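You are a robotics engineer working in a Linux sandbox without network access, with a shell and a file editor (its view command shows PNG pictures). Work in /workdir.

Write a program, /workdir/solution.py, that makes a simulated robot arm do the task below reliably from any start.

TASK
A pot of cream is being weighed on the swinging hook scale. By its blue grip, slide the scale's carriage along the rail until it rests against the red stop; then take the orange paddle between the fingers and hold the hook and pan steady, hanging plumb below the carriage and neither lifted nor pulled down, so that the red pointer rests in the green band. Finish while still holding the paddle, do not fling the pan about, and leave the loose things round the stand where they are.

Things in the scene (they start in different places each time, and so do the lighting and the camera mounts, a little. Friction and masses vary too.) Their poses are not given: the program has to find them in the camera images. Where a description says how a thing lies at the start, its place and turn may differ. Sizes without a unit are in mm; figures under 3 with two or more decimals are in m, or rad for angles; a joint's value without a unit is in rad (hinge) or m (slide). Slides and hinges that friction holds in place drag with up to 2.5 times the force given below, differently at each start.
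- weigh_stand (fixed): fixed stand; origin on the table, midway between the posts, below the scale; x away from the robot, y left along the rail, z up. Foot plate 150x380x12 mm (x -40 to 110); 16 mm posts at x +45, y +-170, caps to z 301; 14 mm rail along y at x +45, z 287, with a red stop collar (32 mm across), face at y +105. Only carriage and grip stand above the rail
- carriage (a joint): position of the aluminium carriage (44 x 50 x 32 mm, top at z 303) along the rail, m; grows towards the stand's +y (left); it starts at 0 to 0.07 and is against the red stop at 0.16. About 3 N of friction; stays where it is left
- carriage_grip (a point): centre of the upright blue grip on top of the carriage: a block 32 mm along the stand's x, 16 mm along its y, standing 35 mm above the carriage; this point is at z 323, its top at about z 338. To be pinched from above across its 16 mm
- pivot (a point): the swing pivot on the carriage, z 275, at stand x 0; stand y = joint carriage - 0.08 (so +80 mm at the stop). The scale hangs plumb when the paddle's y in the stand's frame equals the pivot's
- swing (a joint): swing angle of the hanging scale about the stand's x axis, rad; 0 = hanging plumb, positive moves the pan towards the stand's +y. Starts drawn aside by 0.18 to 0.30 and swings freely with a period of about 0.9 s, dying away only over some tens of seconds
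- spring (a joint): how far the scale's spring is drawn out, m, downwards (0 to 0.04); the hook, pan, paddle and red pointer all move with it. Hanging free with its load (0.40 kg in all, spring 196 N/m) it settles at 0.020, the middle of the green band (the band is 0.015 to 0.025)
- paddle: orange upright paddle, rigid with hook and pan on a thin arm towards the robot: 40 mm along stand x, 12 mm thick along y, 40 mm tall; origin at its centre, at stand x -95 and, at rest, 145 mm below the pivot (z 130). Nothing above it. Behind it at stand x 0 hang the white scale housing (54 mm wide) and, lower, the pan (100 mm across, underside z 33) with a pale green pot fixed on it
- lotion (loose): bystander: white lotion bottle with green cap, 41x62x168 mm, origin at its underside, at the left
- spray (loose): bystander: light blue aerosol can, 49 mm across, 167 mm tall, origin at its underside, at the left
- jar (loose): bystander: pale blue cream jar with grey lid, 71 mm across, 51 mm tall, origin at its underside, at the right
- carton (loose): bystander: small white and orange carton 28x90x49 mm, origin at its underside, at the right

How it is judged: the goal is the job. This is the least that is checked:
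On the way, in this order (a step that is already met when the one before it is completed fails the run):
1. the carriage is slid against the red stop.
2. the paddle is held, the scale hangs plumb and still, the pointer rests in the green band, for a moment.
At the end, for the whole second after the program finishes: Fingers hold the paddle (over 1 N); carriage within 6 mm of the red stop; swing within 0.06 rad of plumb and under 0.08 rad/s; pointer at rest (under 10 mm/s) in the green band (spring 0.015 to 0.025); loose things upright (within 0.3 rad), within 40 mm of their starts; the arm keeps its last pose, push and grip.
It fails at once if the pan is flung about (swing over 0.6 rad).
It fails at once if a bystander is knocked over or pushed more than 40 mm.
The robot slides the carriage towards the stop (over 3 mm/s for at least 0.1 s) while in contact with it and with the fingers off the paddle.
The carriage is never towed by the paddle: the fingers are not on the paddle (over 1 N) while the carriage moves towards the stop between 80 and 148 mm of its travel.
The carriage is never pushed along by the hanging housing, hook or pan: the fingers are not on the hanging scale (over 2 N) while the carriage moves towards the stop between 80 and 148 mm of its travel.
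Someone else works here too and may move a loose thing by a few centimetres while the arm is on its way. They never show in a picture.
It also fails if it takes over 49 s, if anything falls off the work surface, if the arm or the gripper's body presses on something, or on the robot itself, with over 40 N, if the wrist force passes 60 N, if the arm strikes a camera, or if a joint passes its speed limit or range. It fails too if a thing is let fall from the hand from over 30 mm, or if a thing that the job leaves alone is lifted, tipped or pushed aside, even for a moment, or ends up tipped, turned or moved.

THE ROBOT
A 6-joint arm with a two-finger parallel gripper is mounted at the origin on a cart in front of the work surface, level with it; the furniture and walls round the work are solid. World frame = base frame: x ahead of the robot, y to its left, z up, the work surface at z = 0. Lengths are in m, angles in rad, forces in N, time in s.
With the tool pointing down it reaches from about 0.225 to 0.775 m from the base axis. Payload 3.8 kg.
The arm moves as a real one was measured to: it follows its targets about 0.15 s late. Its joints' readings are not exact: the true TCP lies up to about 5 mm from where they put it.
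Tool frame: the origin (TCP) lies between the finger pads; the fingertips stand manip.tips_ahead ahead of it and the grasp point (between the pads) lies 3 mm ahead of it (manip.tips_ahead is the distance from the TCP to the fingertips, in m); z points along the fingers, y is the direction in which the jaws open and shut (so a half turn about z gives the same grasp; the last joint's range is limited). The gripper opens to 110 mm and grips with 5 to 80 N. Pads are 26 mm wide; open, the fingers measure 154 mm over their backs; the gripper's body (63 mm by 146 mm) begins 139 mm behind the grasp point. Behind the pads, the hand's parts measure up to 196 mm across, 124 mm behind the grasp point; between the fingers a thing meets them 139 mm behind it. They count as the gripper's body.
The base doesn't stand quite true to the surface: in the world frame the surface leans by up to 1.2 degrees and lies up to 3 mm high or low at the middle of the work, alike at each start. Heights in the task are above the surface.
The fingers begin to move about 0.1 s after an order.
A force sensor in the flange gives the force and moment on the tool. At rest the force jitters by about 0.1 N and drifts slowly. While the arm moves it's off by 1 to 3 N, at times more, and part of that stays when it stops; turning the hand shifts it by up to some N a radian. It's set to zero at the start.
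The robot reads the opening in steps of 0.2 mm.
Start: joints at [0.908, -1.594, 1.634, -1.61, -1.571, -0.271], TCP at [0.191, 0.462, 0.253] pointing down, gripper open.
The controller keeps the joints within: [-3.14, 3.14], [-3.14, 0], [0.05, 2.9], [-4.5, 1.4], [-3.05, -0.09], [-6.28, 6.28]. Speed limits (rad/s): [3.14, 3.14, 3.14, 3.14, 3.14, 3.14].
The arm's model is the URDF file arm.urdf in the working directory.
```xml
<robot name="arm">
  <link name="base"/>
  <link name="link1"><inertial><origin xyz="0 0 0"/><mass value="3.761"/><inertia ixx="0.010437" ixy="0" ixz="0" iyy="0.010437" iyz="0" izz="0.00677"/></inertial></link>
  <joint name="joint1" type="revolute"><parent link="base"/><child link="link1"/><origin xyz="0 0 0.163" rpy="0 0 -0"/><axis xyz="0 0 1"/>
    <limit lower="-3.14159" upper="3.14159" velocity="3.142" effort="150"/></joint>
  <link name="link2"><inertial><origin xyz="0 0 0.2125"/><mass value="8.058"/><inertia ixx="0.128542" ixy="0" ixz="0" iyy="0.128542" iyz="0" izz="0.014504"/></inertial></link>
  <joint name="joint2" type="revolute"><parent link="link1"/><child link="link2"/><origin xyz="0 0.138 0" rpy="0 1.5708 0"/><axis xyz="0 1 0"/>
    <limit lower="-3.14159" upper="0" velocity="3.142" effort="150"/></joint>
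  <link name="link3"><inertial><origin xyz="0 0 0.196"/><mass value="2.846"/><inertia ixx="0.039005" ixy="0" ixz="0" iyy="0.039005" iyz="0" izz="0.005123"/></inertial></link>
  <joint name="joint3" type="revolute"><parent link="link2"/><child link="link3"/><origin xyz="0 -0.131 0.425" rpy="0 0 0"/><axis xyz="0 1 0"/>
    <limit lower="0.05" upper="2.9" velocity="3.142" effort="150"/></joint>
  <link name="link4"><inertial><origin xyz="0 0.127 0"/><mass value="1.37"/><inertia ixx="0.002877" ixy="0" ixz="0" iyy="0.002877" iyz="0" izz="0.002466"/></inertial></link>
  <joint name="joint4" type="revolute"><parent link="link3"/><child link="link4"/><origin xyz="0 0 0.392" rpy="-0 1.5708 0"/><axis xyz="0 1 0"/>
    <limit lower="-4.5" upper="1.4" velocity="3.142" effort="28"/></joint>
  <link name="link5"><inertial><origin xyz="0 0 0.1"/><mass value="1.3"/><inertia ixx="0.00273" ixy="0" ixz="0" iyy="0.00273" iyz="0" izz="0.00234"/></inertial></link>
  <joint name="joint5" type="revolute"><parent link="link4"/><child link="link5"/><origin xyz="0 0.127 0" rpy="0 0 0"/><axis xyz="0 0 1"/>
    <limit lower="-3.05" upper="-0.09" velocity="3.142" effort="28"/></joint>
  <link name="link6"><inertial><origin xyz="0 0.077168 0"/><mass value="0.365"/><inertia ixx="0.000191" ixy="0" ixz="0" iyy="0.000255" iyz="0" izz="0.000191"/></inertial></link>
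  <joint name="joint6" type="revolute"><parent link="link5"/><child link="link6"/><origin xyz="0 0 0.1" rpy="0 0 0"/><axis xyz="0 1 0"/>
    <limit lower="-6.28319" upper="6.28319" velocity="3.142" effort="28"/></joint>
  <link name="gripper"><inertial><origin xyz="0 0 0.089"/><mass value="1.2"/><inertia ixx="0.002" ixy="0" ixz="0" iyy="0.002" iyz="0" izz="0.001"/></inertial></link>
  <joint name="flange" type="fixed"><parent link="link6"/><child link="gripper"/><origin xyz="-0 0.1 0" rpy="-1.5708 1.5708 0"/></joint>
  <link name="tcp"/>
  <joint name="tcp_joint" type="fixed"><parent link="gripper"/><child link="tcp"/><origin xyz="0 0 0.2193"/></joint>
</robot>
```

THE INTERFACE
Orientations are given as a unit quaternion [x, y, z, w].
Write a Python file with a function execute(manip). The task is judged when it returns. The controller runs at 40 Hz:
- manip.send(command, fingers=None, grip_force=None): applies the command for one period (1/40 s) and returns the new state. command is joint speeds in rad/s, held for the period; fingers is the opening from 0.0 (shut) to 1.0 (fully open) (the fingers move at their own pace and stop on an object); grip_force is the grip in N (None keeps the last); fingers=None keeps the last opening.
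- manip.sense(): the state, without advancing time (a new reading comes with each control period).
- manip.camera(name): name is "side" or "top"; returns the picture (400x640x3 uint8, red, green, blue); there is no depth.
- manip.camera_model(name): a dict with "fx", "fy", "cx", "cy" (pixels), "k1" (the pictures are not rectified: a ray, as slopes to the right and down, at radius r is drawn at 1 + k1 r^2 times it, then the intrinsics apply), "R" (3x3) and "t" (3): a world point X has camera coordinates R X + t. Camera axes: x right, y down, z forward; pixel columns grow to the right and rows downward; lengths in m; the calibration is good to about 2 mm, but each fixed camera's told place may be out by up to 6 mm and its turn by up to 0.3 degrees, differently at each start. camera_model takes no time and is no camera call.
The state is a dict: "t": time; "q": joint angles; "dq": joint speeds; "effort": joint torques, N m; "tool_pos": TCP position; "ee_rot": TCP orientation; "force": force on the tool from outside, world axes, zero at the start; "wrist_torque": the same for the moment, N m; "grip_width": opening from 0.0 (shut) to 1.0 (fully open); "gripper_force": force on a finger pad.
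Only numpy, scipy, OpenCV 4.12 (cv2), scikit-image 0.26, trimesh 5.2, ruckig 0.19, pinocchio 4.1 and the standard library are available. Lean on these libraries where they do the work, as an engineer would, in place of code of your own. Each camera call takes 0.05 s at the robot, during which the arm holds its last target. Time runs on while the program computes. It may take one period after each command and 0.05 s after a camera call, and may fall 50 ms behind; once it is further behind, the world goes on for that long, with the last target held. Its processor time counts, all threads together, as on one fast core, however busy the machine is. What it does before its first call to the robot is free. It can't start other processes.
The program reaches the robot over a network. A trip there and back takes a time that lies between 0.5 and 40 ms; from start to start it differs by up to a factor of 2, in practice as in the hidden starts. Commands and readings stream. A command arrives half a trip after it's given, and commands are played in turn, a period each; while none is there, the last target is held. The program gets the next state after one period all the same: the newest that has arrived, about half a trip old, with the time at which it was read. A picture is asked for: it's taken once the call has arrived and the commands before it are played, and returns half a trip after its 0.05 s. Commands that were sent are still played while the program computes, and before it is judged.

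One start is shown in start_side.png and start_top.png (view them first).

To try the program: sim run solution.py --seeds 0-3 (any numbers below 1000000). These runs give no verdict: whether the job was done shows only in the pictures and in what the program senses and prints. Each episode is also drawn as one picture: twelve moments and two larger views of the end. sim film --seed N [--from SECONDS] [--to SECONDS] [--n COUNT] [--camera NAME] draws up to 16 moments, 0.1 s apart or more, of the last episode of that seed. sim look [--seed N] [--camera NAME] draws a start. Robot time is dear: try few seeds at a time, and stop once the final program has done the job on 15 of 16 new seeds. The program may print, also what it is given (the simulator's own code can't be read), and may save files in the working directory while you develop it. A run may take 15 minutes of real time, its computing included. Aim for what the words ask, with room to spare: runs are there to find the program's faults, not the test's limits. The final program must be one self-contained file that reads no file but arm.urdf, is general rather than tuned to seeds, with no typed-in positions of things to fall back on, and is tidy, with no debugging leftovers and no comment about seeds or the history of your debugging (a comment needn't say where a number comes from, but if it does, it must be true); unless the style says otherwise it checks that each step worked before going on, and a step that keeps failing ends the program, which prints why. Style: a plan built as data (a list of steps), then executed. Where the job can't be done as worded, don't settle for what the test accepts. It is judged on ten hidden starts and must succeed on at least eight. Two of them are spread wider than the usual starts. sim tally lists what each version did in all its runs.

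View /workdir/start_side.png

View /workdir/start_top.png

```bash
cd /workdir; ls -la; sim --help; nproc; python3 -V
```

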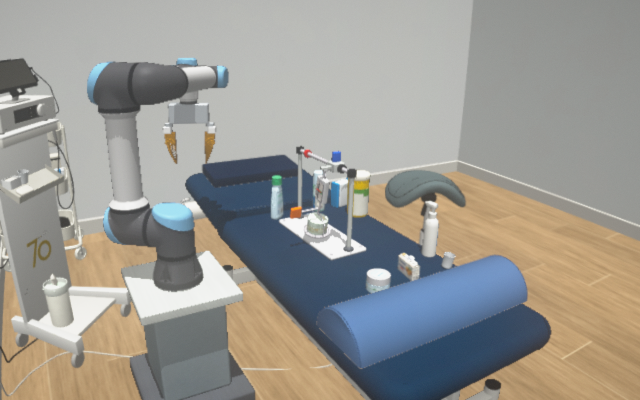

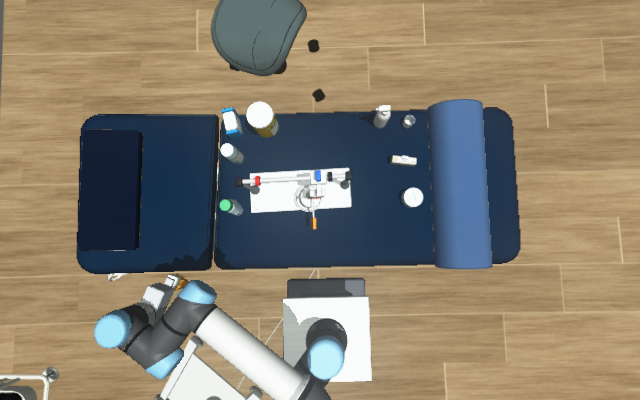

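```text
total 640
drwxr-xr-x  3 agent agent   4096 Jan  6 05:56 .
drwxr-xr-x 23 root  root    4096 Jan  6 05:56 ..
-rw-r--r--  1 agent agent   2853 Jan  1  1970 arm.urdf
drwxr-xr-x  2 agent agent   4096 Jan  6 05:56 pics
-rw-r--r--  1 agent agent 326424 Jan  1  1970 start_side.png
-rw-r--r--  1 agent agent 310146 Jan  1  1970 start_top.png
usage: sim [-h] {run,look,film,tally} ...

positional arguments:
  {run,look,film,tally}

options:
  -h, --help            show this help message and exit
4
Python 3.13.15
```

```bash
cd /workdir; sim run --help; sim look --help; sim film --help; ls pics
mkdir -p data; cat > probe.py <<'E'
import numpy as np, pickle, time, os
def execute(manip):
    out={'m':{n:manip.camera_model(n) for n in('side','top')},'f':[]}
    print(out['m'], manip.tips_ahead, [a for a in dir(manip) if a[0]!='_'])
    print(manip.sense())
    for i in range(20):
        for n in('side','top'):
            t0=manip.sense()['t']; im=manip.camera(n); t1=manip.sense()['t']
            out['f'].append((n,t0,t1,im))
    print([(round(a,3),round(b,3)) for _,a,b,_ in out['f'][:8]])
    k=len(os.listdir('data'))
    pickle.dump(out,open(f'data/p{k}_{os.getpid()}.pkl','wb'))
E
sim run probe.py --seeds 0-3; ls data pics
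```

```text
usage: sim run [-h] [--seeds SEEDS] [--film] program

positional arguments:
  program

options:
  -h, --help     show this help message and exit
  --seeds SEEDS
  --film
usage: sim look [-h] [--seed SEED] [--camera CAMERA]

options:
  -h, --help       show this help message and exit
  --seed SEED
  --camera CAMERA
usage: sim film [-h] [--seed SEED] [--from START] [--to STOP] [--n N]
                [--camera CAMERA]

options:
  -h, --help       show this help message and exit
  --seed SEED
  --from START
  --to STOP
  --n N
  --camera CAMERA
seed 0: ran (3.45 s)
  peaks (forces smoothed over 0.04 s; joint_speed as a share of its limit): {'wrist_N': 0.03, 'joint_speed': 0.0}
  printed:
    {'side': {'fx': 497.5076548140581, 'fy': 497.5076548140581, 'cx': 329.58400331769275, 'cy': 193.09513179449888, 'k1': -0.1505951951641079, 'R': array([[ 0.84689666, -0.53161177, -0.01244906],
           [-0.18539835, -0.27324918, -0.94390801],
           [ 0.49839092,  0.80170057, -0.32997376]]), 't': array([-0.43637922,  0.28093442,  1.49935999])}, 'top': {'fx': 403.8980363958515, 'fy': 403.8980363958515, 'cx': 322.711693821759, 'cy': 189.0540841299085, 'k1': 0.028096096347457668, 'R': array([[ 0.00264149, -0.99997972,  0.00579492],
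           [-0.99545464, -0.00318113, -0.09518371],
           [ 0.09520021, -0.00551715, -0.99544286]]), 't': array([0.01954092, 0.54835865, 1.46047951])}} 0.022 ['PlanningError', 'camera', 'camera_model', 'send', 'sense', 'tips_ahead']
    {'t': 0.0, 'q': array([ 0.90768 , -1.594308,  1.633836, -1.610292, -1.5708  , -0.271344]), 'dq': array([ 0.00027597, -0.00036092, -0.001355  ,  0.00071318, -0.00123726,
            0.00017244]), 'effort': array([ 2.86783861e-01, -2.35638488e+01, -2.45265776e+01, -2.81275829e+00,
            2.40232832e-02,  1.03336636e-02]), 'tool_pos': array([0.19091638, 0.46209711, 0.25308836]), 'ee_rot': array([-5.55955458e-01,  8.31212084e-01, -6.80077136e-06, -1.47776194e-05]), 'force': array([0., 0., 0.]), 'wrist_torque': array([-2.84338169e-05, -4.00072888e-04,  2.42008251e-04]), 'gripper_force': 0.0, 'grip_width': 1.0005067873303168}
    [(0.0, 0.05), (0.05, 0.108), (0.108, 0.158), (0.158, 0.217), (0.217, 0.267), (0.267, 0.325), (0.325, 0.375), (0.375, 0.433)]
seed 1: ran (3.43 s)
  peaks (forces smoothed over 0.04 s; joint_speed as a share of its limit): {'wrist_N': 0.03, 'joint_speed': 0.0}
  printed:
    {'side': {'fx': 497.5076548140581, 'fy': 497.5076548140581, 'cx': 329.58400331769275, 'cy': 193.09513179449888, 'k1': -0.1505951951641079, 'R': array([[ 8.51095065e-01, -5.25011610e-01, -1.80689463e-05],
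           [-1.86504512e-01, -3.02309846e-01, -9.34785978e-01],
           [ 4.90768028e-01,  7.95595102e-01, -3.55211452e-01]]), 't': array([-0.44754903,  0.26084344,  1.50334918])}, 'top': {'fx': 403.8980363958515, 'fy': 403.8980363958515, 'cx': 322.711693821759, 'cy': 189.0540841299085, 'k1': 0.028096096347457668, 'R': array([[-0.01935094, -0.99976964,  0.00928471],
           [-0.99731238,  0.01864537, -0.07085461],
           [ 0.07066517, -0.01063086, -0.99744344]]), 't': array([0.01255675, 0.51153817, 1.46909125])}} 0.022 ['PlanningError', 'camera', 'camera_model', 'send', 'sense', 'tips_ahead']
    {'t': 0.0, 'q': array([ 0.907704, -1.594284,  1.6338  , -1.610316, -1.570788, -0.271284]), 'dq': array([-2.94063644e-04,  4.09164419e-05, -1.23341737e-03,  1.02195070e-03,
            3.48970178e-04,  8.91693399e-04]), 'effort': array([ 2.92373036e-01, -2.35976465e+01, -2.45138212e+01, -2.80893066e+00,
            5.25044735e-02,  2.40256130e-02]), 'tool_pos': array([0.19091574, 0.46212129, 0.2530969 ]), 'ee_rot': array([-5.55940496e-01,  8.31222091e-01,  4.52899448e-06,  4.41810179e-07]), 'force': array([0., 0., 0.]), 'wrist_torque': array([0.00463707, 0.0030912 , 0.0017473 ]), 'gripper_force': 0.0, 'grip_width': 1.0005067873303168}
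    [(0.0, 0.05), (0.05, 0.108), (0.108, 0.158), (0.158, 0.208), (0.208, 0.267), (0.267, 0.317), (0.317, 0.375), (0.375, 0.425)]
seed 2: ran (3.43 s)
  peaks (forces smoothed over 0.04 s; joint_speed as a share of its limit): {'wrist_N': 0.03, 'joint_speed': 0.0}
  printed:
    {'side': {'fx': 497.5076548140581, 'fy': 497.5076548140581, 'cx': 329.58400331769275, 'cy': 193.09513179449888, 'k1': -0.1505951951641079, 'R': array([[ 0.85408437, -0.52006629, -0.00842271],
           [-0.17662192, -0.27475203, -0.94515397],
           [ 0.48922856,  0.80872886, -0.32651652]]), 't': array([-0.44045748,  0.3041474 ,  1.49832762])}, 'top': {'fx': 403.8980363958515, 'fy': 403.8980363958515, 'cx': 322.711693821759, 'cy': 189.0540841299085, 'k1': 0.028096096347457668, 'R': array([[-0.02934022, -0.99956836, -0.00150115],
           [-0.99529758,  0.02935349, -0.09230982],
           [ 0.09231404, -0.0012143 , -0.9957292 ]]), 't': array([0.02503859, 0.53168709, 1.48747438])}} 0.022 ['PlanningError', 'camera', 'camera_model', 'send', 'sense', 'tips_ahead']
    {'t': 0.0, 'q': array([ 0.907728, -1.594284,  1.633812, -1.610292, -1.570812, -0.271272]), 'dq': array([-3.96859250e-04, -4.73747413e-04, -5.30311386e-06,  1.35367468e-03,
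           -5.04507107e-05, -4.33688690e-04]), 'effort': array([ 2.86876452e-01, -2.36203657e+01, -2.45275848e+01, -2.81327210e+00,
            2.63619710e-02, -1.85417868e-02]), 'tool_pos': array([0.1909035 , 0.46211195, 0.2530886 ]), 'ee_rot': array([-5.55945483e-01,  8.31218756e-01, -1.25004060e-05, -1.28999072e-05]), 'force': array([0., 0., 0.]), 'wrist_torque': array([-7.11843203e-05,  6.73665291e-04,  5.08006585e-04]), 'gripper_force': 0.0, 'grip_width': 1.0005067873303168}
    [(0.0, 0.05), (0.05, 0.108), (0.108, 0.158), (0.158, 0.208), (0.208, 0.267), (0.267, 0.317), (0.317, 0.375), (0.375, 0.425)]
seed 3: ran (3.51 s)
  peaks (forces smoothed over 0.04 s; joint_speed as a share of its limit): {'wrist_N': 0.03, 'joint_speed': 0.0}
  printed:
    {'side': {'fx': 497.5076548140581, 'fy': 497.5076548140581, 'cx': 329.58400331769275, 'cy': 193.09513179449888, 'k1': -0.1505951951641079, 'R': array([[ 0.85584269, -0.51575748,  0.0390834 ],
           [-0.14516468, -0.3120345 , -0.93891516],
           [ 0.49644789,  0.79789015, -0.34192222]]), 't': array([-0.4522365 ,  0.25086084,  1.50991499])}, 'top': {'fx': 403.8980363958515, 'fy': 403.8980363958515, 'cx': 322.711693821759, 'cy': 189.0540841299085, 'k1': 0.028096096347457668, 'R': array([[-1.24851097e-02, -9.99921907e-01,  5.50082016e-04],
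           [-9.96846076e-01,  1.24035836e-02, -7.83840013e-02],
           [ 7.83710571e-02, -1.52697996e-03, -9.96923089e-01]]), 't': array([0.01503333, 0.52604041, 1.48865014])}} 0.022 ['PlanningError', 'camera', 'camera_model', 'send', 'sense', 'tips_ahead']
    {'t': 0.0, 'q': array([ 0.907716, -1.594296,  1.6338  , -1.610292, -1.570764, -0.271296]), 'dq': array([-0.00053261,  0.00030747, -0.00043929,  0.00151776, -0.00071278,
           -0.00024011]), 'effort': array([ 2.65304512e-01, -2.36585362e+01, -2.45333914e+01, -2.78435626e+00,
            3.85244227e-02, -3.67206808e-03]), 'tool_pos': array([0.19089877, 0.46212141, 0.25310028]), 'ee_rot': array([-5.55950470e-01,  8.31215420e-01,  1.40493566e-05, -9.01137476e-06]), 'force': array([0., 0., 0.]), 'wrist_torque': array([-0.00365051,  0.00057177,  0.00278288]), 'gripper_force': 0.0, 'grip_width': 1.0005067873303168}
    [(0.0, 0.058), (0.058, 0.108), (0.108, 0.167), (0.167, 0.217), (0.217, 0.275), (0.275, 0.333), (0.333, 0.383), (0.383, 0.442)]
4 run
data:
p0_990.pkl
p1_987.pkl
p2_988.pkl
p3_985.pkl

pics:
```

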